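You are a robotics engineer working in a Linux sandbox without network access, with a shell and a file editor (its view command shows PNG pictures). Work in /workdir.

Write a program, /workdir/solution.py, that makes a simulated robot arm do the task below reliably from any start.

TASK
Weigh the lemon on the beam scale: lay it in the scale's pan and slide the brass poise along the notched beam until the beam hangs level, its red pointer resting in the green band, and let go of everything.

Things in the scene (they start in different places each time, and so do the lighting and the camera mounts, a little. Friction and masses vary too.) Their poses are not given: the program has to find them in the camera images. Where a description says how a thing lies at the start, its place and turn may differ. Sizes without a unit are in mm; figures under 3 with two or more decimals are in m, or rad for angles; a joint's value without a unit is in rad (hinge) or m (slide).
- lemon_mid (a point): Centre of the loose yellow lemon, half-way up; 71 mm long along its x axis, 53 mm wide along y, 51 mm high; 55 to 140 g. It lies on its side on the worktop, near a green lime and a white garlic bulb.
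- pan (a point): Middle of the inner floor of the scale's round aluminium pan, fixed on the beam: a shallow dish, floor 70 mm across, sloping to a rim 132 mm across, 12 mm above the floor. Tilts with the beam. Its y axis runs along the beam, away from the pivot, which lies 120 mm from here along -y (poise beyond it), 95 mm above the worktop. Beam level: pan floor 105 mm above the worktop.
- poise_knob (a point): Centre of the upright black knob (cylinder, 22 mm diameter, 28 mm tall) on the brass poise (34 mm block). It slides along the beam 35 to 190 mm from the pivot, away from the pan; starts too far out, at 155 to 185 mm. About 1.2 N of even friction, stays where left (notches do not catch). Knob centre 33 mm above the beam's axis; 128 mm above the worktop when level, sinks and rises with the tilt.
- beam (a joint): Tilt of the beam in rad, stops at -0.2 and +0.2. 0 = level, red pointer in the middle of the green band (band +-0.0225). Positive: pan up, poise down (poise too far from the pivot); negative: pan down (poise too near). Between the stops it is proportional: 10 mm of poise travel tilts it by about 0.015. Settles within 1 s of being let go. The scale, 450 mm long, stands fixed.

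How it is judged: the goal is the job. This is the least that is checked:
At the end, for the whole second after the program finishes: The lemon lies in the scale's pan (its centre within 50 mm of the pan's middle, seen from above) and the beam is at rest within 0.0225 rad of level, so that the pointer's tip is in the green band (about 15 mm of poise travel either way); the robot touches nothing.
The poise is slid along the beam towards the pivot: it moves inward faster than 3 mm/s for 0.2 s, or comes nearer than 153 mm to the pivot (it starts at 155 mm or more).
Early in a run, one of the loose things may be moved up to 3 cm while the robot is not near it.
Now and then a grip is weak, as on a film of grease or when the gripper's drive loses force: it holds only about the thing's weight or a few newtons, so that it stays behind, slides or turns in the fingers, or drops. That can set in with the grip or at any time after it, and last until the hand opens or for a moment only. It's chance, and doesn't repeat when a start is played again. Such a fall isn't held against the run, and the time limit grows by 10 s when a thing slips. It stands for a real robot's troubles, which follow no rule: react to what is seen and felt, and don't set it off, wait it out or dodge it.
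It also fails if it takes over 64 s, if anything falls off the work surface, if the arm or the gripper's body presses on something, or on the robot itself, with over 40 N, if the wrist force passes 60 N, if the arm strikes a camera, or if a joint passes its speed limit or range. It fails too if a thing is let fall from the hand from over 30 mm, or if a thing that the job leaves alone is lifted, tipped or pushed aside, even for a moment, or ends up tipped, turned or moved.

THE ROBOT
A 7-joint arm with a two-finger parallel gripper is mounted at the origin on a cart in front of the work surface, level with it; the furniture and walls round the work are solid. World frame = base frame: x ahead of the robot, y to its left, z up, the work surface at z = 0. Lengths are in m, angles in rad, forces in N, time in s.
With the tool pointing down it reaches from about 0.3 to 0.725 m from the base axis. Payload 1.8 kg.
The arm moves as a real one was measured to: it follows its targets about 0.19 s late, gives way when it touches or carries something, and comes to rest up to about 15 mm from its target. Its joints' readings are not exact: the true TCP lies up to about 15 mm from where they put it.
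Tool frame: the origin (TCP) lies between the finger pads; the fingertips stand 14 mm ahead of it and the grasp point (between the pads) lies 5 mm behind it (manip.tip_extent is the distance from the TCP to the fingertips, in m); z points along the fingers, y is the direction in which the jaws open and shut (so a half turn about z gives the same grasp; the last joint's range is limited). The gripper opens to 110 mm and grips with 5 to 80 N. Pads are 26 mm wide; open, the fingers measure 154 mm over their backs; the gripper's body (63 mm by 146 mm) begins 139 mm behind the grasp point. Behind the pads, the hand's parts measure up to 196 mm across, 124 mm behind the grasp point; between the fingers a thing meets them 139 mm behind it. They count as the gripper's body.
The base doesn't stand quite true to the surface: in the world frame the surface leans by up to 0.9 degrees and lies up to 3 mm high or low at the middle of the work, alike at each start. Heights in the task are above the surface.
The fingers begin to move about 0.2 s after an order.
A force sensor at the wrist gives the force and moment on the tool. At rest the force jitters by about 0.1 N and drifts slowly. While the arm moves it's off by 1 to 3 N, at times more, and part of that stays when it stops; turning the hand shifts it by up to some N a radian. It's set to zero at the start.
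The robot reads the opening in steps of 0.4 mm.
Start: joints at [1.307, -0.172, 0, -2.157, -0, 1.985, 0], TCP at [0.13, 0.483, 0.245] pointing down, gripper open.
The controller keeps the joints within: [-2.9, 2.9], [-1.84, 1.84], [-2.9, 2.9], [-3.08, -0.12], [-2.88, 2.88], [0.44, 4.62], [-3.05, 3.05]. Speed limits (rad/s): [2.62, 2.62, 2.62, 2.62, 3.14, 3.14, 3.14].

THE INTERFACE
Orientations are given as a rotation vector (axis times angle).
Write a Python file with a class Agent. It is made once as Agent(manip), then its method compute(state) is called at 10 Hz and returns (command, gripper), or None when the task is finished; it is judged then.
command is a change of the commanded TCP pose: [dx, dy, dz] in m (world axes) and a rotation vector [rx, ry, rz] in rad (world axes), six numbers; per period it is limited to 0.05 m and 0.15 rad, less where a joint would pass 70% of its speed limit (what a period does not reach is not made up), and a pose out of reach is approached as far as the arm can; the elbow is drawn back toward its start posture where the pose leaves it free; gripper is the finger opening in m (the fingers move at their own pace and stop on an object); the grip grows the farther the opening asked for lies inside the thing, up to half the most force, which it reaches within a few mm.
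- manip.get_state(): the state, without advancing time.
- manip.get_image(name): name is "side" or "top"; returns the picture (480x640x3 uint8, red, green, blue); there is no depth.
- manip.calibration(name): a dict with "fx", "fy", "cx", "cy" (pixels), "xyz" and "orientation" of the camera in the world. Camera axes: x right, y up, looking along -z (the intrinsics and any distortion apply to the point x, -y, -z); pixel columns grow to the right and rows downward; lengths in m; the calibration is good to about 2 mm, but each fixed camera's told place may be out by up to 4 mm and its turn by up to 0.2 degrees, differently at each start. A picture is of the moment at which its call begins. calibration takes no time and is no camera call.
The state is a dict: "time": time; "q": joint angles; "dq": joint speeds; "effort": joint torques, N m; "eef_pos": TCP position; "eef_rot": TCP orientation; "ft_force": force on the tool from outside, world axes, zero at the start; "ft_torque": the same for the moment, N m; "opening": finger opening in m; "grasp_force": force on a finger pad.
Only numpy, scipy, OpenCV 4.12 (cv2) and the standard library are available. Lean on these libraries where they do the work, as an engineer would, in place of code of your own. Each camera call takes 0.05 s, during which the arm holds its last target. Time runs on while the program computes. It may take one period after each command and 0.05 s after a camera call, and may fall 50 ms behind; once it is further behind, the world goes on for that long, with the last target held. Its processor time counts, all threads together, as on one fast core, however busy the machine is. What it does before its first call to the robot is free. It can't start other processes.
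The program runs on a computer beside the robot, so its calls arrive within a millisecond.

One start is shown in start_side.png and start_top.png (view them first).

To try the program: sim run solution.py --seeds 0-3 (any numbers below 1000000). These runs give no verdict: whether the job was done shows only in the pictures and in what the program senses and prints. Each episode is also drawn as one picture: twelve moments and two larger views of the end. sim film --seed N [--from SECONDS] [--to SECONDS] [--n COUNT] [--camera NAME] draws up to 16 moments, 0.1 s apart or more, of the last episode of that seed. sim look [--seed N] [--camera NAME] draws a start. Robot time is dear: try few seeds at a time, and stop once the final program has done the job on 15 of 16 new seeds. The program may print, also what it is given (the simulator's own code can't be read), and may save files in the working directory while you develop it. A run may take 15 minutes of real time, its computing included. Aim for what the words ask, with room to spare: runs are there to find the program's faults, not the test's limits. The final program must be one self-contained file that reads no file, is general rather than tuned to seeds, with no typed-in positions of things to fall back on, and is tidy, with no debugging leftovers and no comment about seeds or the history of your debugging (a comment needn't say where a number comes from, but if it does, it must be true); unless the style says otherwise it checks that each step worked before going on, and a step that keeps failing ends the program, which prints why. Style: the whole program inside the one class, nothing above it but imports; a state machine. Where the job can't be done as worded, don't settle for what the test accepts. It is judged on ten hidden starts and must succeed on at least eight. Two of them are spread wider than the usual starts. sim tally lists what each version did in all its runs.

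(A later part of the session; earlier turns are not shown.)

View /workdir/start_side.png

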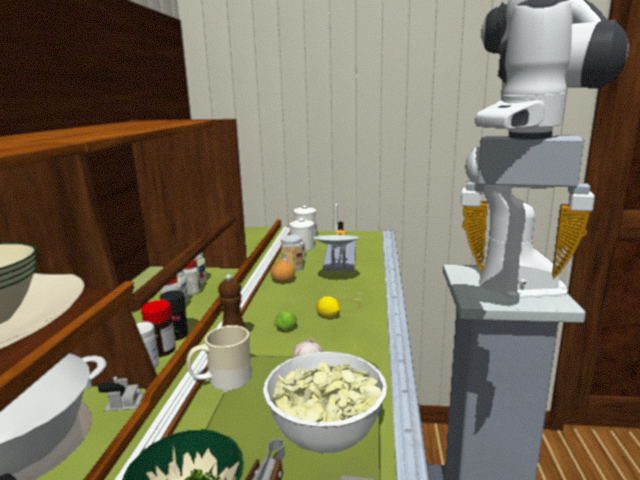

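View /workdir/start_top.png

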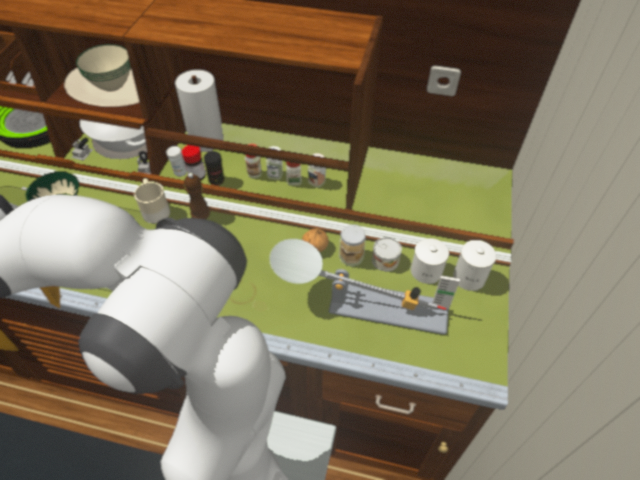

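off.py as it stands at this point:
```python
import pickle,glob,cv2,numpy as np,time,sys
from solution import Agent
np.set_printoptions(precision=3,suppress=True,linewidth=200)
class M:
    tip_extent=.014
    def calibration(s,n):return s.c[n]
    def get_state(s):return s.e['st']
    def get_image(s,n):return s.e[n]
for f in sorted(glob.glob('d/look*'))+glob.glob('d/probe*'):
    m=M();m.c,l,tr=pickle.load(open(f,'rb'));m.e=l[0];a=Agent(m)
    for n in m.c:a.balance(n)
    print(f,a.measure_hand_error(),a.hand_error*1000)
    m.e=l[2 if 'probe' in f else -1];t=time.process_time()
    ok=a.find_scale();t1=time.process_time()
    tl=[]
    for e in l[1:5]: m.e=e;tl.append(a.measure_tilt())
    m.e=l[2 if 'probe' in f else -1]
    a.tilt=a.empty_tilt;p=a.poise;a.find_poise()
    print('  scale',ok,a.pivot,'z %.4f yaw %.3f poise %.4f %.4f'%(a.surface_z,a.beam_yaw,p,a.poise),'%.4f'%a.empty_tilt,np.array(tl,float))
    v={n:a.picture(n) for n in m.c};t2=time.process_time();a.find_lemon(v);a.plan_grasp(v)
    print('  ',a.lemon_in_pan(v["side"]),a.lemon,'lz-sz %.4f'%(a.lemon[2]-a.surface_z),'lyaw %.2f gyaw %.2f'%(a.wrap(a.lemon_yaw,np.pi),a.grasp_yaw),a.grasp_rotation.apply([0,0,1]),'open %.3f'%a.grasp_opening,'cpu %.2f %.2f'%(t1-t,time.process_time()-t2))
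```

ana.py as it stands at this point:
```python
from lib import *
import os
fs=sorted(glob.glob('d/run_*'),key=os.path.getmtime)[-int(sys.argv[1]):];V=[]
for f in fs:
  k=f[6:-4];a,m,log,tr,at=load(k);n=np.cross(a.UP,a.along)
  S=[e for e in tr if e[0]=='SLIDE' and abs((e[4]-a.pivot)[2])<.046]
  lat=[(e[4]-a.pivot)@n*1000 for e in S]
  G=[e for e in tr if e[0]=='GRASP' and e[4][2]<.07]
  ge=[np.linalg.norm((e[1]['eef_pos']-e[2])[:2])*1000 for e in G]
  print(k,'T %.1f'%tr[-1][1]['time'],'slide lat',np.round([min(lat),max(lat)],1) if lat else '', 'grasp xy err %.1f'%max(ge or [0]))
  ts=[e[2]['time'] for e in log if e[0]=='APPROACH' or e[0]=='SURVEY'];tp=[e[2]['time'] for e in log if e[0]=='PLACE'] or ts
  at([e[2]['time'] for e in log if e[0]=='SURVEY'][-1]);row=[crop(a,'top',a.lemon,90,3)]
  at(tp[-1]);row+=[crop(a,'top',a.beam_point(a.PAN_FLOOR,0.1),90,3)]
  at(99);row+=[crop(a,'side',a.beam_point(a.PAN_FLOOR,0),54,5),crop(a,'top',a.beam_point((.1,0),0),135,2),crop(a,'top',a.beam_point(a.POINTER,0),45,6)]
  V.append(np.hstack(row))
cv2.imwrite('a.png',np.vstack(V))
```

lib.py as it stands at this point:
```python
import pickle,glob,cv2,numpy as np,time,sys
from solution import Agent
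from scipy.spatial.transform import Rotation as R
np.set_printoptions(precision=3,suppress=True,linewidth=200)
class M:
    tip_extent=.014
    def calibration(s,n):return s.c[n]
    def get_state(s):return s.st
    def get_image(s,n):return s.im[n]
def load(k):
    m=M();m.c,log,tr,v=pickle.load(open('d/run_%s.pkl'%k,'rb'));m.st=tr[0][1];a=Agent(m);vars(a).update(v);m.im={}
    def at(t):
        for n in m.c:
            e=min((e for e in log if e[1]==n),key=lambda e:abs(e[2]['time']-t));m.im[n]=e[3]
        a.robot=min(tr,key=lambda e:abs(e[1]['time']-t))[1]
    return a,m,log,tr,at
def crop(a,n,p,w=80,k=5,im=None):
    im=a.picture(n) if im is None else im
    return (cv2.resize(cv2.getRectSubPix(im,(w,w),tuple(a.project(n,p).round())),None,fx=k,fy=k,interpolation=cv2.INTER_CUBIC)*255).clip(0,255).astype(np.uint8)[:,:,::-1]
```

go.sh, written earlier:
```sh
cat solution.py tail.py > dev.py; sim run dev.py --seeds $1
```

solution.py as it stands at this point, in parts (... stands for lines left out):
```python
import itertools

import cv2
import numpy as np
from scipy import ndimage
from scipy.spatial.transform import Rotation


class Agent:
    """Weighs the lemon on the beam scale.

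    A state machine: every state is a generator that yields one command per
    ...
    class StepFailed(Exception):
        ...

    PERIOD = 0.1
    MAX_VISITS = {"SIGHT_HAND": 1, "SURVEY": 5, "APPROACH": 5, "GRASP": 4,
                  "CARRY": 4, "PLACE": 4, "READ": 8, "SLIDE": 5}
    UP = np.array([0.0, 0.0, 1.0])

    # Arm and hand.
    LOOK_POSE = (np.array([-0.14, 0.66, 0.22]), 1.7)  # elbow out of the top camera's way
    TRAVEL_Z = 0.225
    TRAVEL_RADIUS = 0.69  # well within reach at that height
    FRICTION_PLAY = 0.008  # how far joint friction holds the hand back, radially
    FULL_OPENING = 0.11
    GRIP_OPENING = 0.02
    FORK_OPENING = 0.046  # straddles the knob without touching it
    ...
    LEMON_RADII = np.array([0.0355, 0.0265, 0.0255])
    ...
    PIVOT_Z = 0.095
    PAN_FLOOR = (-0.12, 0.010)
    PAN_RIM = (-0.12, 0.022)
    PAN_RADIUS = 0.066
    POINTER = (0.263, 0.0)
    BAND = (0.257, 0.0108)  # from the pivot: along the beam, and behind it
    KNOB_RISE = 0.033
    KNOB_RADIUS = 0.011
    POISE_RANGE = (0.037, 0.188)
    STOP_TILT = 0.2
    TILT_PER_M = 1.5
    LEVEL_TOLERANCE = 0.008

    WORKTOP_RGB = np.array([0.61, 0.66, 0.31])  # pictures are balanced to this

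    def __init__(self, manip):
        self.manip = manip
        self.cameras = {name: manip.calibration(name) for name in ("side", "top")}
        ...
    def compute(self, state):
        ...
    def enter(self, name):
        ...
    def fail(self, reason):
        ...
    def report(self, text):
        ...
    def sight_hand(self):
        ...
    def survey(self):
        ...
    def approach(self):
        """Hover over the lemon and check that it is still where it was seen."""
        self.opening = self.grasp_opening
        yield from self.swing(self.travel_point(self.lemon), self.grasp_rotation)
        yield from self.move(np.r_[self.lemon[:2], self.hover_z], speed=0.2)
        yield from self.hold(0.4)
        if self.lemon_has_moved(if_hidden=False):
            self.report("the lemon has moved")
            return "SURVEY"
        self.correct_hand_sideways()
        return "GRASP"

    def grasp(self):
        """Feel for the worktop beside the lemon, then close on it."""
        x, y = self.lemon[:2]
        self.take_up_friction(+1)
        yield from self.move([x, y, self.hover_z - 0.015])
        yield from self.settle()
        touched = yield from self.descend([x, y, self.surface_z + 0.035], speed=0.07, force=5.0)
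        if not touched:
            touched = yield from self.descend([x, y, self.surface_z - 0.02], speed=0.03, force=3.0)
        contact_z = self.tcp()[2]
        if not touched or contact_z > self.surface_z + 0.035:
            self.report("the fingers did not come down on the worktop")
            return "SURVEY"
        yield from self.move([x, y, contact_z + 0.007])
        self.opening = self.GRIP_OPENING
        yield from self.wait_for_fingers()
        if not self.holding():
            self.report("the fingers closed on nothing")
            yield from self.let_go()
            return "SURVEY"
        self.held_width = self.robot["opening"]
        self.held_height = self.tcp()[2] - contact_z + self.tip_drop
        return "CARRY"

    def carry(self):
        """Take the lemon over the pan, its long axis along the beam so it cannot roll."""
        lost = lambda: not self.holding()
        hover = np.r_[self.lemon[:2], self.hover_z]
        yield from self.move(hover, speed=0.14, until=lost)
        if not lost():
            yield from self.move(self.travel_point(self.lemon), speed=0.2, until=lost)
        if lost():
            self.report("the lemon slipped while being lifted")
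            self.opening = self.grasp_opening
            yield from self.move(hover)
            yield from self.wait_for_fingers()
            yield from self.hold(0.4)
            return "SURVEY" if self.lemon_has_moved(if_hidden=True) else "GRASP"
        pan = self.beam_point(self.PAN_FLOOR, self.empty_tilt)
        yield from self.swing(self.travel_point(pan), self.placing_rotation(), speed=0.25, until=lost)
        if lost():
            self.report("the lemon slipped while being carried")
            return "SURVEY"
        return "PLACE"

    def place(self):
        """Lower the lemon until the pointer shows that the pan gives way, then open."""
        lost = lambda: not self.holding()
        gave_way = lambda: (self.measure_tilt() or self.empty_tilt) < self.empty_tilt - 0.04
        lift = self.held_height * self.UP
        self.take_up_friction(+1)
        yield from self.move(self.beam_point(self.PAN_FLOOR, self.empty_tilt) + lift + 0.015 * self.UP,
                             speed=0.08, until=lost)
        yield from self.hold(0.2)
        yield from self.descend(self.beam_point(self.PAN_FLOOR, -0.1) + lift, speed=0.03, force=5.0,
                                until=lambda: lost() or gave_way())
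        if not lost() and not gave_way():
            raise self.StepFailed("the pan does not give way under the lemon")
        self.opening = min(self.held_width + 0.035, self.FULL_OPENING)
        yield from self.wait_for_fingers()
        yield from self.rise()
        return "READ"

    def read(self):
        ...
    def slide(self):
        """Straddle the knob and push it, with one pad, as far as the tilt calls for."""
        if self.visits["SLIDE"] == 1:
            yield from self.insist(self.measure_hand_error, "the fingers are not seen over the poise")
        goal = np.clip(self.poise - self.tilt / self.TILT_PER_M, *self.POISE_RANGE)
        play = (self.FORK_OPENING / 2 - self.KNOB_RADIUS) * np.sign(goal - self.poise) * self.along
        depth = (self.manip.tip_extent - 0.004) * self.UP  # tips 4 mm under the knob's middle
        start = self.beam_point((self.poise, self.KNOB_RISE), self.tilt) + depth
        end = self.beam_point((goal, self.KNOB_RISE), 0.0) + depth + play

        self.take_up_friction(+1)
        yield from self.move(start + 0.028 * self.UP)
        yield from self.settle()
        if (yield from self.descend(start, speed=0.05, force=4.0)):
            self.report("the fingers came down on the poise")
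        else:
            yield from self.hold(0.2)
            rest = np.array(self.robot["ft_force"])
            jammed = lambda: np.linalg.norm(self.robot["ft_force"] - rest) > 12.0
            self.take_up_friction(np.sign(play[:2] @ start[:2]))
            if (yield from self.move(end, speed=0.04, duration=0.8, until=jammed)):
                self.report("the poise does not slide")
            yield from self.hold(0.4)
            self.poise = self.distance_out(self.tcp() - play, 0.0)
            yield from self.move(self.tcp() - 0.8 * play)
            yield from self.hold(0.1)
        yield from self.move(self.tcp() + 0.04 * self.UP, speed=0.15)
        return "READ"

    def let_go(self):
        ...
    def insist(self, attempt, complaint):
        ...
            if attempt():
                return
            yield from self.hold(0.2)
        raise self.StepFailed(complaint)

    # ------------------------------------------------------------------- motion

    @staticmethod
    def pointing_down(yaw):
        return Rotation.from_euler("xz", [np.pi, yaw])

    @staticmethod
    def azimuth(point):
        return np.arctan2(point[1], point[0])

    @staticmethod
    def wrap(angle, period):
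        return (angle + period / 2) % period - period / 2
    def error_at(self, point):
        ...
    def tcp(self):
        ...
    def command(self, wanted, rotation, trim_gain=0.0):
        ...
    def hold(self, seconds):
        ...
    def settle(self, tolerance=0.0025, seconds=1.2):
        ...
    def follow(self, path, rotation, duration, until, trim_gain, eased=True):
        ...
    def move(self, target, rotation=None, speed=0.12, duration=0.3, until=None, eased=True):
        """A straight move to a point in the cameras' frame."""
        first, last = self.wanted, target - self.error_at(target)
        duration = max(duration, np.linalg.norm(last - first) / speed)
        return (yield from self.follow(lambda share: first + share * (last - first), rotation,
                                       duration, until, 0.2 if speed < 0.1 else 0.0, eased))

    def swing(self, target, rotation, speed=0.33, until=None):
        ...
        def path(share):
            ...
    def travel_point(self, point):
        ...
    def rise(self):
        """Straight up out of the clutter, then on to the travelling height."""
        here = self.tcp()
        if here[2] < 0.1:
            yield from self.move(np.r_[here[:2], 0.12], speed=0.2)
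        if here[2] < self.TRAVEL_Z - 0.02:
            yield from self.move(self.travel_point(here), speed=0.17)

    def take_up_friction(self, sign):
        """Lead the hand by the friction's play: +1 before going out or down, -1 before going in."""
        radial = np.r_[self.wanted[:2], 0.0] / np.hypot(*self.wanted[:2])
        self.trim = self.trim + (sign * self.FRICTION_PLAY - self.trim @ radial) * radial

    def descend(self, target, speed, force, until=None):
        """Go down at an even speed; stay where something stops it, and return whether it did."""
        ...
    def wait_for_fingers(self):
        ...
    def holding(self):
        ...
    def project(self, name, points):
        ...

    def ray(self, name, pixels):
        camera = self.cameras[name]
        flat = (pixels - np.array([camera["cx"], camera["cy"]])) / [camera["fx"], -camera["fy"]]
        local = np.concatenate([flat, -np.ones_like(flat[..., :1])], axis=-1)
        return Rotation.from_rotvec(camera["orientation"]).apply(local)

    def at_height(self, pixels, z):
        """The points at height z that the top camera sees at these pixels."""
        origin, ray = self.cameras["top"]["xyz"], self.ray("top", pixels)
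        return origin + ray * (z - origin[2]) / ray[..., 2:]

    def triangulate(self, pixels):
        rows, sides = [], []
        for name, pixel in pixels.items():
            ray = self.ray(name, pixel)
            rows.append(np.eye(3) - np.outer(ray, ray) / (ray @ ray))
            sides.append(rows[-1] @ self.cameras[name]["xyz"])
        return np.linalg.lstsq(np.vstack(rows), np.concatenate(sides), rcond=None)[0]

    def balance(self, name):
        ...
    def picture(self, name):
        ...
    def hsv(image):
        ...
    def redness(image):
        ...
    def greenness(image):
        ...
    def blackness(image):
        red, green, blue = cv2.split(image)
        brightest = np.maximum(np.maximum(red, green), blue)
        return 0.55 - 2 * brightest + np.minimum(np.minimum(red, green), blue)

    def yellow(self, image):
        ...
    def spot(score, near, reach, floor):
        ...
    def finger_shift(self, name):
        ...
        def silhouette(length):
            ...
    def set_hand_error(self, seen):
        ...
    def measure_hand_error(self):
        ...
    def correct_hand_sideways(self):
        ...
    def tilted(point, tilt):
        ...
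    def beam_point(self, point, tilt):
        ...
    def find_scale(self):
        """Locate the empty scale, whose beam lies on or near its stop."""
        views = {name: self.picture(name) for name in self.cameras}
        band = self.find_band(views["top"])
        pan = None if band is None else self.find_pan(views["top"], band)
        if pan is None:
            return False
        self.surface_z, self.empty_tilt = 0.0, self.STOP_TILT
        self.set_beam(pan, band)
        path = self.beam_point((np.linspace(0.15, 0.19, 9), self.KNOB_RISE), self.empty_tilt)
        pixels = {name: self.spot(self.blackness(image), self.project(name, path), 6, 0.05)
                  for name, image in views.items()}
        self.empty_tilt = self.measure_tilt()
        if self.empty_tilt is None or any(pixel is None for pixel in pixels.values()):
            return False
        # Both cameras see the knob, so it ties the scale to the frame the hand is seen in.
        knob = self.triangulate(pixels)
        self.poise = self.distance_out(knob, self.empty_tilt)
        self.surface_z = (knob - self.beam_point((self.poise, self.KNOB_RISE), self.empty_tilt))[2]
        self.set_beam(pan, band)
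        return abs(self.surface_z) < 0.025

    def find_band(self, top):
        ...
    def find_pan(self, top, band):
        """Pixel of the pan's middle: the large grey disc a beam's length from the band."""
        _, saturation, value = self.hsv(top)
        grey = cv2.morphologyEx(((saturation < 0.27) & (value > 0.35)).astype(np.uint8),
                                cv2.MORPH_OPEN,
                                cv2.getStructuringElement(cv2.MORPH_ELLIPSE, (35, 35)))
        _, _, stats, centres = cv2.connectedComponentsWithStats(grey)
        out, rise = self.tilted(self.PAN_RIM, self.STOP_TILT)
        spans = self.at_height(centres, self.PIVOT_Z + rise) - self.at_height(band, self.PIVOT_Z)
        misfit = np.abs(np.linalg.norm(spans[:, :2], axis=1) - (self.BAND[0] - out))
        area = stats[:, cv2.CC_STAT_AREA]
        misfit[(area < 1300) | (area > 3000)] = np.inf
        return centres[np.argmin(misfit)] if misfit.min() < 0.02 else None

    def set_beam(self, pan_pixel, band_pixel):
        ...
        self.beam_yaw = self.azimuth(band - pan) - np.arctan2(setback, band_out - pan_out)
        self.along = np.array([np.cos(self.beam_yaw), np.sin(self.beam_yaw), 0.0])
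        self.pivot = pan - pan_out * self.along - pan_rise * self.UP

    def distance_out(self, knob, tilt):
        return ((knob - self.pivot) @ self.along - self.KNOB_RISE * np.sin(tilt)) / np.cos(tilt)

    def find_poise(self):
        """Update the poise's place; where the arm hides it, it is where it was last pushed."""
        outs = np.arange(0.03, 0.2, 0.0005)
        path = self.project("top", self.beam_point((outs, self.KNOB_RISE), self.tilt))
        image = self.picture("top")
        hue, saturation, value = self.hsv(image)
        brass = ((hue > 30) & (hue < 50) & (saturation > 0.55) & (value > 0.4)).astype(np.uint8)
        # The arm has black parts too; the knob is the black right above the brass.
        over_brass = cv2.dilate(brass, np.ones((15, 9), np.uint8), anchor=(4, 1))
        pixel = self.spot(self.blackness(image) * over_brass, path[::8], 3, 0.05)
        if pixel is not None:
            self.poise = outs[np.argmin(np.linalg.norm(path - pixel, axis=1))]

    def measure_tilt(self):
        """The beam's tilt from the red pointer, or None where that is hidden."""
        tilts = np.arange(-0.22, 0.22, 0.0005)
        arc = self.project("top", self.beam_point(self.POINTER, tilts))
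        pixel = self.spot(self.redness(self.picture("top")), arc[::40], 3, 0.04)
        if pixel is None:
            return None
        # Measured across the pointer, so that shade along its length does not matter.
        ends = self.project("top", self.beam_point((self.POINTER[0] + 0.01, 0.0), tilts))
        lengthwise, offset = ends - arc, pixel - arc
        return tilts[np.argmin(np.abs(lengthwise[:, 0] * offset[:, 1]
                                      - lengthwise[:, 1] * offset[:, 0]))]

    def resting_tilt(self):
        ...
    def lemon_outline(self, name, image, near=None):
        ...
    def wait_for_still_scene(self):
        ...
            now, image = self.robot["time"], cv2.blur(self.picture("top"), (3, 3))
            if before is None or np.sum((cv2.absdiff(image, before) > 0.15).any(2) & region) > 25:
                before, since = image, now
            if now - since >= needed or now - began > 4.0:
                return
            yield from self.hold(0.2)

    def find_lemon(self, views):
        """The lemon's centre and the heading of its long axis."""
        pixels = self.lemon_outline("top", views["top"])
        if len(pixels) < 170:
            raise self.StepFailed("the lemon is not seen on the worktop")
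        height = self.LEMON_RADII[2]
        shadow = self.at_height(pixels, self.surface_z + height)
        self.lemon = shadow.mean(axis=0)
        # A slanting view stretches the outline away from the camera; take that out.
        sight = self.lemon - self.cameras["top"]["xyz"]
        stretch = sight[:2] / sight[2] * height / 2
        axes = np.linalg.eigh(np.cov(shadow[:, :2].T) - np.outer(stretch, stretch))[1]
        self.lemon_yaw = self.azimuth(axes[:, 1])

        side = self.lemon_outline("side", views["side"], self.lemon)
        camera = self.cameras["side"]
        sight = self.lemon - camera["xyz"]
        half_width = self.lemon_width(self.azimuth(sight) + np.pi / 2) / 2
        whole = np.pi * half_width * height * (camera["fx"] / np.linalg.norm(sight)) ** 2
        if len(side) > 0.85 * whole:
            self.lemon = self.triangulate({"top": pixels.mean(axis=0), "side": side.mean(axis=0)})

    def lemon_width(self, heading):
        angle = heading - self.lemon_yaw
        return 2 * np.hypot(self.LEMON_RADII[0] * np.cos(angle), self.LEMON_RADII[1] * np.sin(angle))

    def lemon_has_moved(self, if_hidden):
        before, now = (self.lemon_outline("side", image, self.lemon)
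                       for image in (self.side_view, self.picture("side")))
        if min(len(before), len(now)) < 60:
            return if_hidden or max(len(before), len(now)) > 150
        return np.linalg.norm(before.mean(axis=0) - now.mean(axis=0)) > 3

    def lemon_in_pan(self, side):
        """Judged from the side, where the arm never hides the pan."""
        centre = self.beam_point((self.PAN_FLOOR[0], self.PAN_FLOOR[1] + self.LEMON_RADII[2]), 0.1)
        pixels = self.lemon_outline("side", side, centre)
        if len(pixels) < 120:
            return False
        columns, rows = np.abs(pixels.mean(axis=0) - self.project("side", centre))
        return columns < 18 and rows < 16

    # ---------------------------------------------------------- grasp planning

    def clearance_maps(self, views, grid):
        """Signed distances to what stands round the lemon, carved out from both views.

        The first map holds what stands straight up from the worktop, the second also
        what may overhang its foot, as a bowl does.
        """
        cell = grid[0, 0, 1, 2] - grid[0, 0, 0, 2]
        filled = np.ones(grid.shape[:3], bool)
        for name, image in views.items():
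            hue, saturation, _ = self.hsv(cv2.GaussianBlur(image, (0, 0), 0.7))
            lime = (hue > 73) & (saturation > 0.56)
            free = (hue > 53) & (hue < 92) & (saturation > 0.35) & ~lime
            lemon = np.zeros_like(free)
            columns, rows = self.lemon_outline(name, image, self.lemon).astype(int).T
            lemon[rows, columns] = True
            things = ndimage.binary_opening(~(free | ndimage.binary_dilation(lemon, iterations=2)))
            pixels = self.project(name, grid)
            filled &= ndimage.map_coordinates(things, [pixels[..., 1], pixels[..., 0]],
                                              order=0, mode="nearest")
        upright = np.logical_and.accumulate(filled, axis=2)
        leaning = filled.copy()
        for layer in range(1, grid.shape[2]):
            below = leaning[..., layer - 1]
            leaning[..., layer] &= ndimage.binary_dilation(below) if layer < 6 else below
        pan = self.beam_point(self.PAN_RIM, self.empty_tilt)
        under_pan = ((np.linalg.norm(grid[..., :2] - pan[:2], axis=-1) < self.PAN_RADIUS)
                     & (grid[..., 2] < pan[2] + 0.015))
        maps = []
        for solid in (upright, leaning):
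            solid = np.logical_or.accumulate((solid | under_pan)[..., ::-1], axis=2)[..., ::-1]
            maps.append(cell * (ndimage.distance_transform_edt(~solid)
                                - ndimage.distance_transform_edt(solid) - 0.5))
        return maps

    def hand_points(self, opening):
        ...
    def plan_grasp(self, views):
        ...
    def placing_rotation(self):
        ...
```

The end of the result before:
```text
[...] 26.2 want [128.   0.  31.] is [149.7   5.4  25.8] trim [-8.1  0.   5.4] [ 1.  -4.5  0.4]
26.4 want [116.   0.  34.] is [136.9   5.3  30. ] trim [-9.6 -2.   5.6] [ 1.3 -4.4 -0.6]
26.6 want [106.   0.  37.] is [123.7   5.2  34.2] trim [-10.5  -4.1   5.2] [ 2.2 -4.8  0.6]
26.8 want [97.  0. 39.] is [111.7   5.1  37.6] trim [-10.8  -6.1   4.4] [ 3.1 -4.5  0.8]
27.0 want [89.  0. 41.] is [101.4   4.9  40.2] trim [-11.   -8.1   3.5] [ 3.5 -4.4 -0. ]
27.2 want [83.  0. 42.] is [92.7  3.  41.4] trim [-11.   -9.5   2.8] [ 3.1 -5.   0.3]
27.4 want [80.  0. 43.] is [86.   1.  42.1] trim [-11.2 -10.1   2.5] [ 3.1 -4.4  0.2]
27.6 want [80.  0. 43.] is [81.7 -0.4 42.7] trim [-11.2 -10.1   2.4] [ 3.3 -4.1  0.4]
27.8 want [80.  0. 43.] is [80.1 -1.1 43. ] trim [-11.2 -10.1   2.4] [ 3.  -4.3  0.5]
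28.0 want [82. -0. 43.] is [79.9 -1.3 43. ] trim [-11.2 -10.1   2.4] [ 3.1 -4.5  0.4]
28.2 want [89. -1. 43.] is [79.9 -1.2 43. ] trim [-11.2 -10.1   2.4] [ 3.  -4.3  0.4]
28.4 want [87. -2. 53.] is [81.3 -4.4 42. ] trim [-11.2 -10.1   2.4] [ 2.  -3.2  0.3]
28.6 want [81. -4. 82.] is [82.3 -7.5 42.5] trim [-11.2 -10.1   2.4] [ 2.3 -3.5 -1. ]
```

```bash
cd /workdir; python3 - <<'E'
s=open('solution.py').read()
def rep(a,b):
    global s
    assert s.count(a)==1,(s.count(a),a); s=s.replace(a,b)
rep("            self.take_up_friction(np.sign(play[:2] @ start[:2]))\n","")
rep("speed=0.04, duration=0.8","speed=0.03, duration=0.8")
rep("""            yield from self.hold(0.4)
            self.poise = self.distance_out(self.tcp() - play, 0.0)
            yield from self.move(self.tcp() - 0.8 * play)
            yield from self.hold(0.1)
        yield from self.move(self.tcp() + 0.04 * self.UP, speed=0.15)
""","""            else:
                yield from self.settle(seconds=0.8)
            self.poise = self.distance_out(self.tcp() - play, 0.0)
            start = self.tcp() - play
            yield from self.move(start)
            yield from self.hold(0.2)
        yield from self.move(start + 0.04 * self.UP, speed=0.15)
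""")
rep("0.2 if speed < 0.1","0.27 if speed < 0.1")
s=s.replace("self.take_up_friction(+1)","self.take_up_friction()")
rep('''def take_up_friction(self, sign):
        """Lead the hand by the friction's play: +1 before going out or down, -1 before going in."""''','''def take_up_friction(self):
        """Going down, joint friction leaves the hand nearer the base; order it out by as much."""''')
rep("(sign * self.FRICTION_PLAY","(self.FRICTION_PLAY")
rep("LEVEL_TOLERANCE = 0.008","LEVEL_TOLERANCE = 0.009")
rep("(value > 0.35)","(value > 0.25)")
rep("return 0.55 - 2 * brightest + np.minimum(np.minimum(red, green), blue)","return np.maximum(0.7 - 2 * brightest + np.minimum(np.minimum(red, green), blue), 0) ** 2")
rep("self.project(name, path), 6, 0.05)","self.project(name, path), 6, 0.02)")
rep("path[::8], 3, 0.05)","path[::8], 3, 0.04)")
rep("np.array([-0.14, 0.66, 0.22]), 1.7","np.array([-0.22, 0.64, 0.21]), 1.7")
open('solution.py','w').write(s)
E
python3 off.py | grep scale;  sh go.sh 7-14 | grep -v "drawn\|SIGHT_HAND err\|> SURVEY\|> APPR\|> SLIDE\|> READ"; python3 ana.py 8
```

View /workdir/a.png

```text
  scale True [0.511 0.033 0.094] z -0.0015 yaw -1.631 poise 0.1629 0.1635 0.1875 [0.188 0.188 0.188 0.188]
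  scale True [0.494 0.057 0.086] z -0.0094 yaw -1.682 poise 0.1686 0.1735 0.2000 [0.199 0.199 0.199 0.199]
  scale True [ 0.491 -0.103  0.097] z 0.0022 yaw -1.520 poise 0.1572 0.1565 0.1790 [0.18 0.18 0.18 0.18]
  scale True [ 0.459 -0.028  0.089] z -0.0060 yaw -1.659 poise 0.1681 0.1705 0.1955 [0.195 0.195 0.195 0.195]
  scale True [ 0.501 -0.086  0.085] z -0.0101 yaw -1.678 poise 0.1718 0.1755 0.1985 [0.198 0.198 0.198 0.198]
  scale True [ 0.452 -0.052  0.094] z -0.0009 yaw -1.584 poise 0.1838 0.1845 0.2000 [0.2 0.2 0.2 0.2]
  scale True [ 0.432 -0.008  0.089] z -0.0060 yaw -1.693 poise 0.1553 0.1580 0.1835 [0.183 0.183 0.183 0.183]
  scale True [ 0.413 -0.076  0.092] z -0.0027 yaw -1.613 poise 0.1544 0.1550 0.1800 [0.18 0.18 0.18 0.18]
  scale True [ 0.428 -0.05   0.098] z 0.0033 yaw -1.462 poise 0.1804 0.1800 0.2015 [0.202 0.202 0.202 0.202]
  scale True [ 0.447 -0.143  0.084] z -0.0106 yaw -1.470 poise 0.1769 0.1795 0.1980 [0.197 0.197 0.197 0.197]
  scale True [ 0.455 -0.125  0.095] z -0.0004 yaw -1.418 poise 0.1641 0.1635 0.1890 [0.189 0.189 0.189 0.189]
seed 7: ran (31.15 s)
  peaks (forces smoothed over 0.04 s; joint_speed as a share of its limit): {'wrist_N': 7.68, 'joint_speed': 0.62}
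  printed:
      6.0 s SURVEY: lemon at [0.433 0.213], 21 mm of room
      [10.3] -> GRASP err [-6.2  6.4 -8.1] open 0.1100 gf 0.0 tcp [0.426 0.21  0.103] sz -0.0015
      [13.7] -> CARRY err [-6.2  6.4 -8.1] open 0.0548 gf 34.6 tcp [0.434 0.215 0.013] sz -0.0015
      [15.8] -> PLACE err [-6.2  6.4 -8.1] open 0.0548 gf 34.6 tcp [0.499 0.15  0.222] sz -0.0015
     21.5 s READ: tilt +0.1210 rad, poise at 157 mm
     29.7 s READ: tilt -0.0039 rad, poise at 76 mm
      [29.7] -> DONE err [-7.7  7.4 -3. ] open 0.0460 gf 0.0 tcp [ 0.5   -0.037  0.189] sz -0.0015
      id 2603318
seed 8: ran (32.82 s, 0.07 s of it while the program computed)
  peaks (forces smoothed over 0.04 s; joint_speed as a share of its limit): {'wrist_N': 8.19, 'joint_speed': 0.49}
  printed:
      6.0 s SURVEY: lemon at [0.483 0.298], 23 mm of room
      [10.0] -> GRASP err [-9.6  4.2 -6.1] open 0.1020 gf 0.0 tcp [0.483 0.293 0.108] sz 0.0035
      [13.8] -> CARRY err [-9.6  4.2 -6.1] open 0.0492 gf 40.0 tcp [0.483 0.299 0.013] sz 0.0035
      [16.5] -> PLACE err [-9.6  4.2 -6.1] open 0.0492 gf 40.0 tcp [0.426 0.076 0.222] sz 0.0035
     23.4 s READ: tilt +0.1140 rad, poise at 180 mm
     31.4 s READ: tilt -0.0011 rad, poise at 102 mm
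      [31.4] -> DONE err [-7.6  1.3 -0.2] open 0.0460 gf 0.0 tcp [ 0.432 -0.146  0.193] sz 0.0035
      id 2878322
seed 9: ran (32.1 s)
  peaks (forces smoothed over 0.04 s; joint_speed as a share of its limit): {'wrist_N': 7.16, 'joint_speed': 0.53}
  printed:
      6.0 s SURVEY: lemon at [0.553 0.509], 21 mm of room
      [10.1] -> GRASP err [ -4.3   3.4 -10.5] open 0.1100 gf 0.0 tcp [0.543 0.499 0.093] sz -0.0104
      [13.2] -> CARRY err [ -4.3   3.4 -10.5] open 0.0592 gf 36.1 tcp [0.555 0.51  0.015] sz -0.0104
      [16.7] -> PLACE err [ -4.3   3.4 -10.5] open 0.0592 gf 36.1 tcp [ 0.441 -0.022  0.222] sz -0.0104
     22.2 s READ: tilt +0.1311 rad, poise at 179 mm
     30.6 s READ: tilt +0.0070 rad, poise at 92 mm
      [30.6] -> DONE err [ -0.3   9.7 -11.9] open 0.0460 gf 0.0 tcp [ 0.455 -0.226  0.18 ] sz -0.0104
      id 2904617
seed 10: ran (32.15 s)
  peaks (forces smoothed over 0.04 s; joint_speed as a share of its limit): {'wrist_N': 8.77, 'joint_speed': 0.45}
  printed:
      5.7 s SURVEY: lemon at [0.409 0.249], 23 mm of room
      [9.6] -> GRASP err [ -6.5   4.  -12.6] open 0.1048 gf 0.0 tcp [0.408 0.243 0.1  ] sz -0.0058
      [13.3] -> CARRY err [ -6.5   4.  -12.6] open 0.0476 gf 39.9 tcp [0.41  0.25  0.006] sz -0.0058
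      [17.1] -> PLACE err [ -6.5   4.  -12.6] open 0.0476 gf 39.9 tcp [0.471 0.095 0.217] sz -0.0058
     23.9 s READ: tilt +0.0705 rad, poise at 170 mm
     30.7 s READ: tilt +0.0009 rad, poise at 123 mm
      [30.7] -> DONE err [-5.5  5.4 -9.2] open 0.0460 gf 0.0 tcp [ 0.44  -0.142  0.186] sz -0.0058
      id 2743941
seed 11: ran (32.25 s)
  peaks (forces smoothed over 0.04 s; joint_speed as a share of its limit): {'wrist_N': 9.07, 'joint_speed': 0.51}
  printed:
      6.0 s SURVEY: lemon at [0.416 0.289], 23 mm of room
      [9.8] -> GRASP err [ -1.8   0.2 -10. ] open 0.0992 gf 0.0 tcp [0.424 0.284 0.1  ] sz -0.0060
      [14.4] -> CARRY err [ -1.8   0.2 -10. ] open 0.0472 gf 40.0 tcp [0.418 0.291 0.008] sz -0.0060
      [16.6] -> PLACE err [ -1.8   0.2 -10. ] open 0.0472 gf 40.0 tcp [0.459 0.132 0.219] sz -0.0060
     23.5 s READ: tilt +0.0855 rad, poise at 159 mm
     30.8 s READ: tilt +0.0039 rad, poise at 104 mm
      [30.8] -> DONE err [-4.2  4.6 -6.8] open 0.0460 gf 0.0 tcp [ 0.413 -0.102  0.184] sz -0.0060
      id 2845818
seed 12: ran (7.4 s)
  peaks (forces smoothed over 0.04 s; joint_speed as a share of its limit): {'wrist_N': 2.37, 'joint_speed': 0.32}
  printed:
      6.0 s SURVEY: giving up: the lemon is not seen on the worktop
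      id 2812059
seed 13: ran (31.57 s, 0.07 s of it while the program computed)
  peaks (forces smoothed over 0.04 s; joint_speed as a share of its limit): {'wrist_N': 7.45, 'joint_speed': 0.48}
  printed:
      5.0 s SURVEY: lemon at [0.568 0.174], 23 mm of room
      [9.4] -> GRASP err [-8.3  5.  -6.9] open 0.0992 gf 0.0 tcp [0.564 0.169 0.103] sz -0.0003
      [12.8] -> CARRY err [-8.3  5.  -6.9] open 0.0464 gf 40.2 tcp [0.568 0.173 0.013] sz -0.0003
      [16.0] -> PLACE err [-8.3  5.  -6.9] open 0.0464 gf 40.0 tcp [ 0.461 -0.009  0.222] sz -0.0003
     22.8 s READ: tilt +0.0875 rad, poise at 156 mm
     30.1 s READ: tilt +0.0009 rad, poise at 98 mm
      [30.1] -> DONE err [-7.4  4.9 -2.9] open 0.0460 gf 0.0 tcp [ 0.44  -0.224  0.189] sz -0.0003
      id 2628662
seed 14: ran (32.25 s)
  peaks (forces smoothed over 0.04 s; joint_speed as a share of its limit): {'wrist_N': 8.36, 'joint_speed': 0.42}
  printed:
      6.0 s SURVEY: lemon at [0.48  0.298], 23 mm of room
      [9.7] -> GRASP err [ -3.8   5.2 -10.6] open 0.0992 gf 0.0 tcp [0.48  0.292 0.101] sz -0.0032
      [13.4] -> CARRY err [ -3.8   5.2 -10.6] open 0.0480 gf 39.9 tcp [0.481 0.299 0.009] sz -0.0032
      [15.8] -> PLACE err [ -3.8   5.2 -10.6] open 0.0480 gf 39.9 tcp [0.445 0.073 0.223] sz -0.0032
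     22.5 s READ: tilt +0.1250 rad, poise at 174 mm
     30.8 s READ: tilt +0.0000 rad, poise at 89 mm
      [30.8] -> DONE err [-8.3  9.9 -6.6] open 0.0460 gf 0.0 tcp [ 0.449 -0.14   0.187] sz -0.0032
      id 2865498
8 run
2743941 T 30.7 slide lat [-6.4  7.8] grasp xy err 1.6
2603318 T 29.7 slide lat [-5.8  6.9] grasp xy err 3.9
2812059 T 6.0 slide lat  grasp xy err 0.0
Traceback (most recent call last):
  File "/workdir/ana.py", line 12, in <module>
    at([e[2]['time'] for e in log if e[0]=='SURVEY'][-1]);row=[crop(a,'top',a.lemon,90,3)]
                                                                            ^^^^^^^
AttributeError: 'Agent' object has no attribute 'lemon'
```

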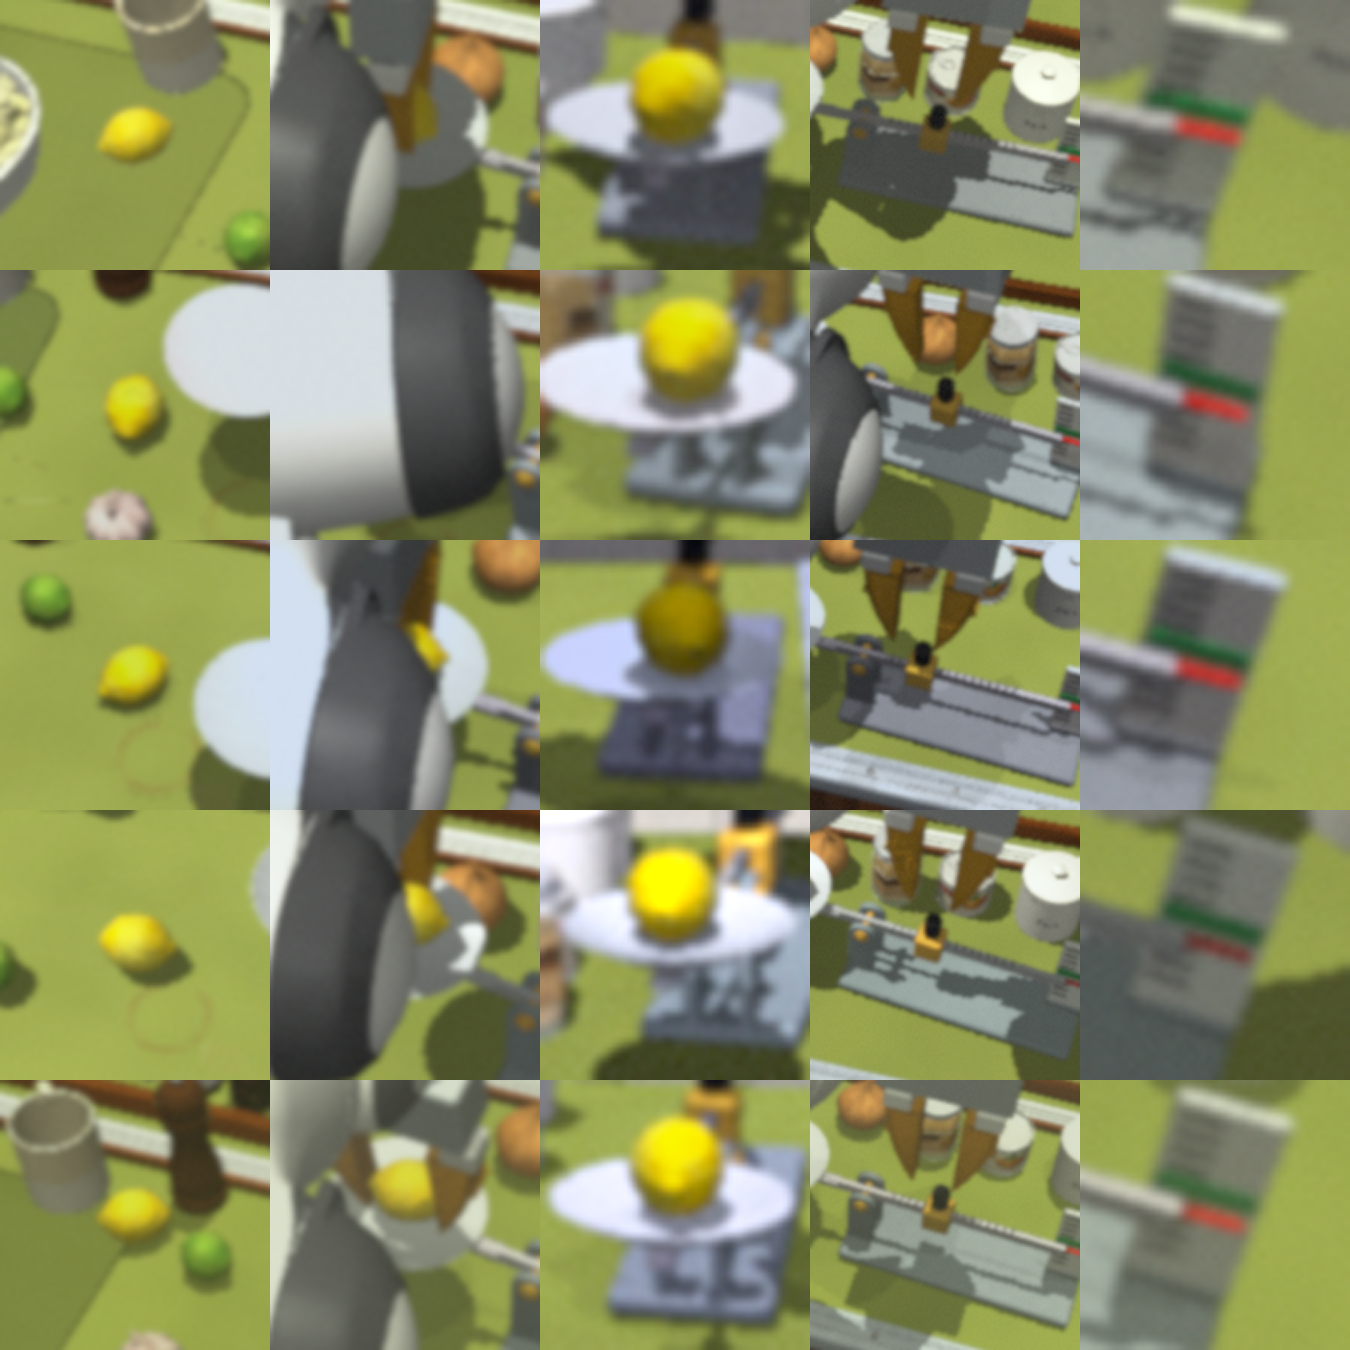

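```bash
cd /workdir; python3 - <<'E'
from lib import *
a,m,log,tr,at=load('2812059');at(6);print(a.pivot,a.beam_point(a.PAN_RIM,.2))
A=np.hstack([m.im['top'],m.im['side']])[:,:,::-1]
a,m,log,tr,at=load('2603318');row=[]
for t in (3,18,21.5,29.7):
  at(t);row.append(crop(a,'top',a.beam_point((.12,.03),.1),80,4))
cv2.imwrite('a.png',np.vstack([A,np.hstack(row)]))
E
```

View /workdir/a.png

```text
[0.49  0.066 0.093] [0.498 0.179 0.138]
```

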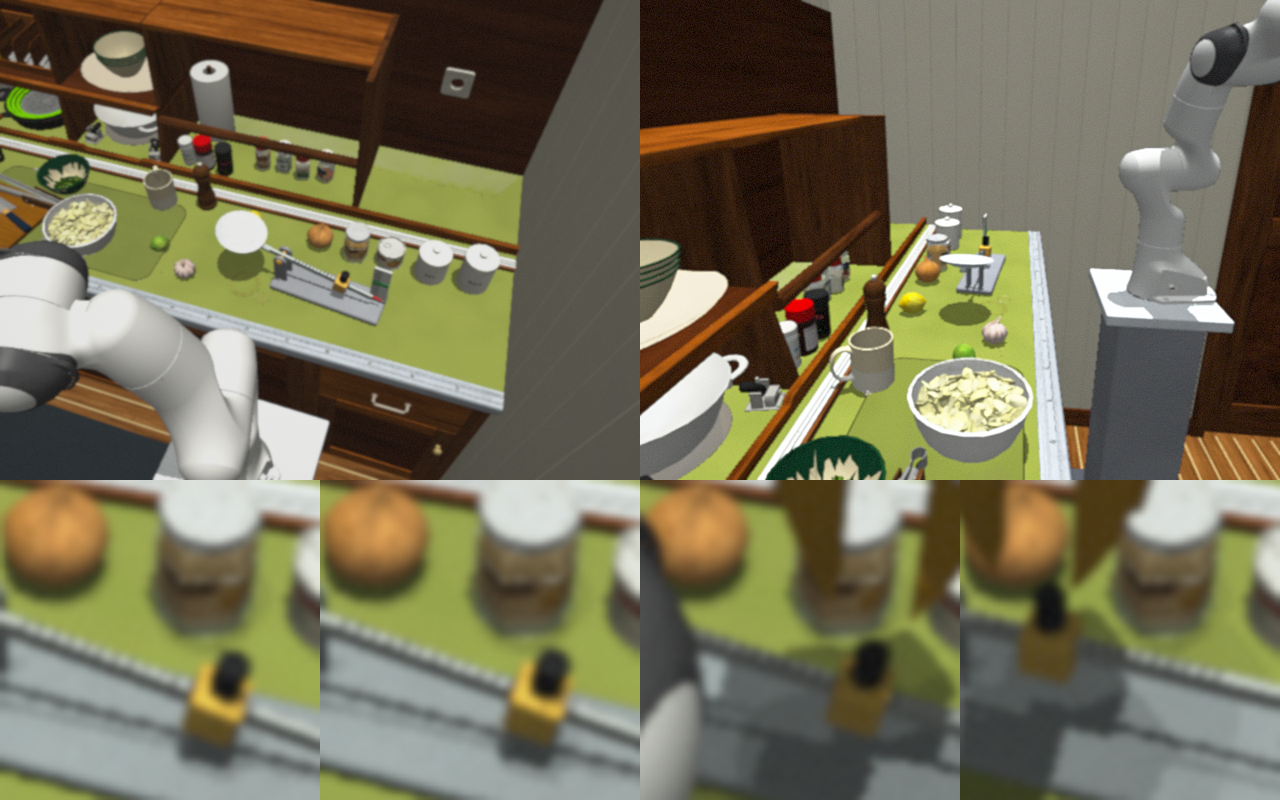

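```bash
cd /workdir; cp solution.py old.py; python3 - <<'E'
s=open('solution.py').read()
def rep(a,b):
    global s
    assert s.count(a)==1,(s.count(a),a); s=s.replace(a,b)
def between(a,b,new):
    global s
    i=s.index(a);j=s.index(b,i);s=s[:i]+new+s[j:]
rep("from scipy import ndimage\n","from scipy import ndimage, optimize, special\n")
between("    def at_height","    def triangulate",'''    def at_height(self, pixels, z, name="top"):
        """The points at height z that a camera sees at these pixels."""
        origin, ray = self.cameras[name]["xyz"], self.ray(name, pixels)
        return origin + ray * (z - origin[2]) / ray[..., 2:]

''')
rep("    @staticmethod\n    def spot(",'''    def bare_worktop(self, image):
        hue, saturation, _ = self.hsv(cv2.GaussianBlur(image, (0, 0), 0.7))
        lime = (hue > 73) & (saturation > 0.56)
        return (hue > 53) & (hue < 92) & (saturation > 0.35) & ~lime

    @staticmethod
    def spot(''')
between("            hue, saturation, _ = self.hsv(cv2.GaussianBlur(image, (0, 0), 0.7))\n            lime","            lemon = np.zeros_like","            free = self.bare_worktop(image)\n")
between("    def find_poise","    def measure_tilt",'''    def find_poise(self):
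        """Look along the beam for black over brass; if hidden, it is where it was last pushed."""
        image = self.picture("top")
        hue, saturation, _ = self.hsv(image)
        brass = ((hue > 28) & (hue < 50) & (saturation > 0.5)).astype(np.float32)
        outs = np.arange(0.03, 0.2, 0.0005)

        def along_beam(score, rise, blur):
            pixels = self.project("top", self.beam_point((outs, rise), self.tilt))
            return ndimage.map_coordinates(cv2.GaussianBlur(score, (0, 0), blur), pixels.T[::-1], order=1)

        block = along_beam(brass, -0.008, 4.0)
        knob = along_beam(self.blackness(image), self.KNOB_RISE, 2.5)
        best = np.argmax(block * knob)
        if block[best] > 0.4 and knob[best] > 0.04:
            self.poise = outs[best]

''')
between("    def find_lemon","    def lemon_width",'''    def find_lemon(self, views):
        """The lemon's centre and heading. The pan or the bowl may hide it from either camera."""
        fits = []
        for name, image in views.items():
            pixels = self.lemon_outline(name, image)
            if len(pixels) > 60:
                guess = self.at_height(pixels.mean(axis=0), self.surface_z + self.LEMON_RADII[2], name)
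                fits.append(self.fit_lemon(views, guess))
        support, pose = max(fits, key=lambda fit: fit[0], default=(0, None))
        if support < 170:
            raise self.StepFailed("the lemon is not seen on the worktop")
        self.lemon, self.lemon_yaw = pose[:3], pose[3]

    def fit_lemon(self, views, guess):
        """Fit an ellipsoid that covers yellow and not bare worktop; other pixels may hide it.

        Returns the number of pixels that speak for the fit, and x, y, z and heading.
        """
        origins, rays, labels = [], [], []
        for name, image in views.items():
            known = np.where(self.bare_worktop(image), 0.0, np.nan)
            columns, rows = self.lemon_outline(name, image, guess).astype(int).T
            known[rows, columns] = 1.0
            pixels = np.indices((47, 47)).reshape(2, -1).T - 23 + self.project(name, guess).astype(int)
            label = ndimage.map_coordinates(known, pixels.T[::-1], order=0, cval=np.nan)
            usable = np.isfinite(label)
            labels.append(label[usable])
            rays.append(self.ray(name, pixels)[usable])
            origins.append(np.tile(self.cameras[name]["xyz"], (usable.sum(), 1)))
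        origins, rays, labels = (np.concatenate(parts) for parts in (origins, rays, labels))

        def cover(pose):
            to_sphere = Rotation.from_euler("z", pose[3]).as_matrix() / (0.96 * self.LEMON_RADII)
            start, ray = (origins - pose[:3]) @ to_sphere, rays @ to_sphere
            miss = np.linalg.norm(np.cross(start, ray), axis=1) / np.linalg.norm(ray, axis=1)
            return special.expit((1 - miss) / 0.08)

        def misfit(pose):
            return np.r_[cover(pose) - labels, (pose[2] - guess[2]) / 0.002]

        best = min((optimize.least_squares(misfit, np.r_[guess, heading], x_scale=[0.01, 0.01, 0.01, 1],
                                           ftol=1e-3, max_nfev=15)
                    for heading in (-0.8, 0.8)), key=lambda fit: fit.cost)
        return cover(best.x) @ (2 * labels - 1), best.x

''')
rep("""        hover = np.r_[self.lemon[:2], self.hover_z]
        yield from self.move(hover, speed=0.14, until=lost)
        if not lost():
            yield from self.move(self.travel_point(self.lemon), speed=0.2, until=lost)
""","""        pan = self.beam_point(self.PAN_FLOOR, self.empty_tilt)
        hover = np.r_[self.lemon[:2], self.hover_z]
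        away = (hover - pan) * [1, 1, 0]
        past_rim = hover + away * max(0.0, (self.PAN_RADIUS + 0.045) / np.linalg.norm(away) - 1)
        yield from self.move(past_rim, speed=0.14, until=lost)
        if not lost():
            yield from self.move(self.travel_point(past_rim), speed=0.2, until=lost)
""")
rep("""        pan = self.beam_point(self.PAN_FLOOR, self.empty_tilt)
        yield from self.swing(self.travel_point(pan)""","        yield from self.swing(self.travel_point(pan)")
rep("""            yield from self.move(hover)
            yield from self.wait""","""            yield from self.move(past_rim)
            yield from self.wait""")
open('solution.py','w').write(s)
E
cat > off2.py <<'E'
from lib import *
import old
V=[]
for f in sorted(glob.glob('d/run_*')):
  a,m,log,tr,at=load(f[6:-4]);t=[e[2]['time'] for e in log if e[0]=='SURVEY'][-1];at(t)
  v={n:a.picture(n) for n in m.c};o=getattr(a,'lemon',np.zeros(3)),getattr(a,'lemon_yaw',0)
  t0=time.process_time();a.find_lemon(v);dt=time.process_time()-t0
  a.plan_grasp(v)
  s=f+' d %s dyaw %.2f z %.4f sup %d cpu %.2f'%((a.lemon-o[0])*1000,a.wrap(a.lemon_yaw-o[1],np.pi),a.lemon[2]-a.surface_z,a.fit_lemon(v,a.lemon)[0],dt)
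  L,Y=a.lemon.copy(),a.lemon_yaw
  for hide in m.c:
    a.find_lemon({n:v[n]*(n!=hide) for n in v}) if hide=='side' or len(a.lemon_outline('side',v['side'],L))>250 and True else None
    s+=' | no %s %s %.2f'%(hide,((a.lemon-L)*1000).round(),a.wrap(a.lemon_yaw-Y,np.pi))
  print(s) 
  a.tilt=a.empty_tilt;a.find_poise();P=[a.poise]
  ts=[p[1]['time'] for p,q in zip(tr[1:],tr) if q[0]=='READ' and p[0]!='READ']
  for t in ts:
    at(t-.1);a.tilt=a.measure_tilt();a.poise=-1;a.find_poise();P.append(a.poise)
  print('   poise',np.array(P)*1000)
E
sed -i "s/    a.find_lemon({n:v\[n\]\*(n!=hide) for n in v}).*/    try: a.find_lemon({n:v[n]*np.float32(n!=hide) for n in v})\n    except a.StepFailed: s+=' | lost';continue/" off2.py; python3 off2.py
```

```text
  6.0 s SIGHT_HAND: lemon at [0.433 0.213], 22 mm of room
d/run_2603318.pkl d [-0.159  0.077  0.252] dyaw 0.04 z 0.0257 sup 622 cpu 0.19 | no side [-0.  0. -0.] -0.09 | no top [0. 0. 0.] 0.08
   poise [164.  163.5  76. ]
  5.8 s SIGHT_HAND: lemon at [0.511 0.29 ], 21 mm of room
d/run_2603850.pkl d [ 0.337 -0.695  0.212] dyaw 0.11 z 0.0287 sup 635 cpu 0.13 | no side [-1.  1. -3.] 0.02 | no top [ 3. -7. -3.] -0.02
   poise [172.5 172.5 102. ]
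  6.0 s SIGHT_HAND: lemon at [0.554 0.477], 23 mm of room
d/run_2621851.pkl d [ 1.547  0.358 -0.763] dyaw 0.17 z 0.0247 sup 609 cpu 0.10 | no side [ 0. -0.  1.] 0.15 | no top [0. 1. 1.] -0.19
   poise [164.  164.5  81. ]
  5.8 s SIGHT_HAND: lemon at [0.529 0.483], 23 mm of room
d/run_2623597.pkl d [ 2.652  1.873 -3.104] dyaw -0.03 z 0.0224 sup 367 cpu 0.10 | no side [-2. -2.  3.] 0.04 | lost
   poise [157.  157.   88.5]
  5.0 s SIGHT_HAND: lemon at [0.568 0.174], 23 mm of room
d/run_2628662.pkl d [ 0.501  0.203 -0.169] dyaw -0.21 z 0.0268 sup 551 cpu 0.10 | no side [ 5.  0. -1.] 0.13 | no top [-2.  0. -1.] -0.16
   poise [157.5 156.5  98. ]
  5.7 s SIGHT_HAND: lemon at [0.41  0.249], 23 mm of room
d/run_2743941.pkl d [ 0.283 -0.103  0.036] dyaw -0.08 z 0.0277 sup 590 cpu 0.11 | no side [ 3.  1. -2.] 0.06 | no top [-2. -3. -2.] -0.09
   poise [171.  170.5 122. ]
  5.8 s SIGHT_HAND: lemon at [0.499 0.209], 23 mm of room
d/run_2778796.pkl d [-0.064 -0.419 -0.093] dyaw 0.01 z 0.0282 sup 568 cpu 0.11 | no side [ 5.  1. -3.] -0.06 | no top [-2. -1. -2.] 0.09
   poise [174.5 175.5  85.   82.5]
  5.8 s SIGHT_HAND: lemon at [0.608 0.408], 8 mm of room
d/run_2781611.pkl d [0.365 0.195 0.164] dyaw -0.00 z 0.0255 sup 632 cpu 0.10 | no side [ 1. -0. -0.] -0.05 | no top [-1.  1.  0.] -0.00
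   poise [185. 184.  92.]
  6.0 s SIGHT_HAND: lemon at [0.636 0.207], 23 mm of room
d/run_2812059.pkl d [636.081 206.612  24.935] dyaw 0.60 z 0.0273 sup 321 cpu 0.06 | lost | no top [ 1. -5. -2.] 0.03
   poise [164.5]
  6.0 s SIGHT_HAND: lemon at [0.416 0.289], 23 mm of room
d/run_2845818.pkl d [0.61  0.531 1.844] dyaw -0.15 z 0.0280 sup 521 cpu 0.12 | no side [-8. -0. -3.] 0.11 | no top [ 5. -8. -2.] 0.29
   poise [158. 159. 103.]
  6.0 s SIGHT_HAND: lemon at [0.48  0.298], 23 mm of room
d/run_2865498.pkl d [ 0.003 -0.025  0.302] dyaw 0.03 z 0.0261 sup 596 cpu 0.12 | no side [-3. -0. -1.] -0.05 | no top [ 2. -3.  0.] 0.11
   poise [175.5 174.5  89.5]
  5.8 s SIGHT_HAND: lemon at [0.502 0.2  ], 23 mm of room
d/run_2868292.pkl d [ 0.299 -0.788  0.017] dyaw -0.11 z 0.0252 sup 570 cpu 0.12 | no side [-1.  0.  0.] 0.10 | no top [1. 1. 1.] -0.16
   poise [156.  155.5  70. ]
  6.0 s SIGHT_HAND: lemon at [0.482 0.299], 23 mm of room
d/run_2878322.pkl d [-0.184  0.399  0.855] dyaw 0.16 z 0.0244 sup 581 cpu 0.13 | no side [-3. -1.  1.] -0.15 | no top [1. 1. 1.] 0.16
   poise [181.  179.5 102. ]
  6.0 s SIGHT_HAND: lemon at [0.546 0.506], 22 mm of room
d/run_2904617.pkl d [-6.452 -2.161  1.786] dyaw 0.07 z 0.0273 sup 248 cpu 0.13 | no side [ 7.  3. -2.] -0.33 | lost
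   poise [180.5 180.   92.5]
```

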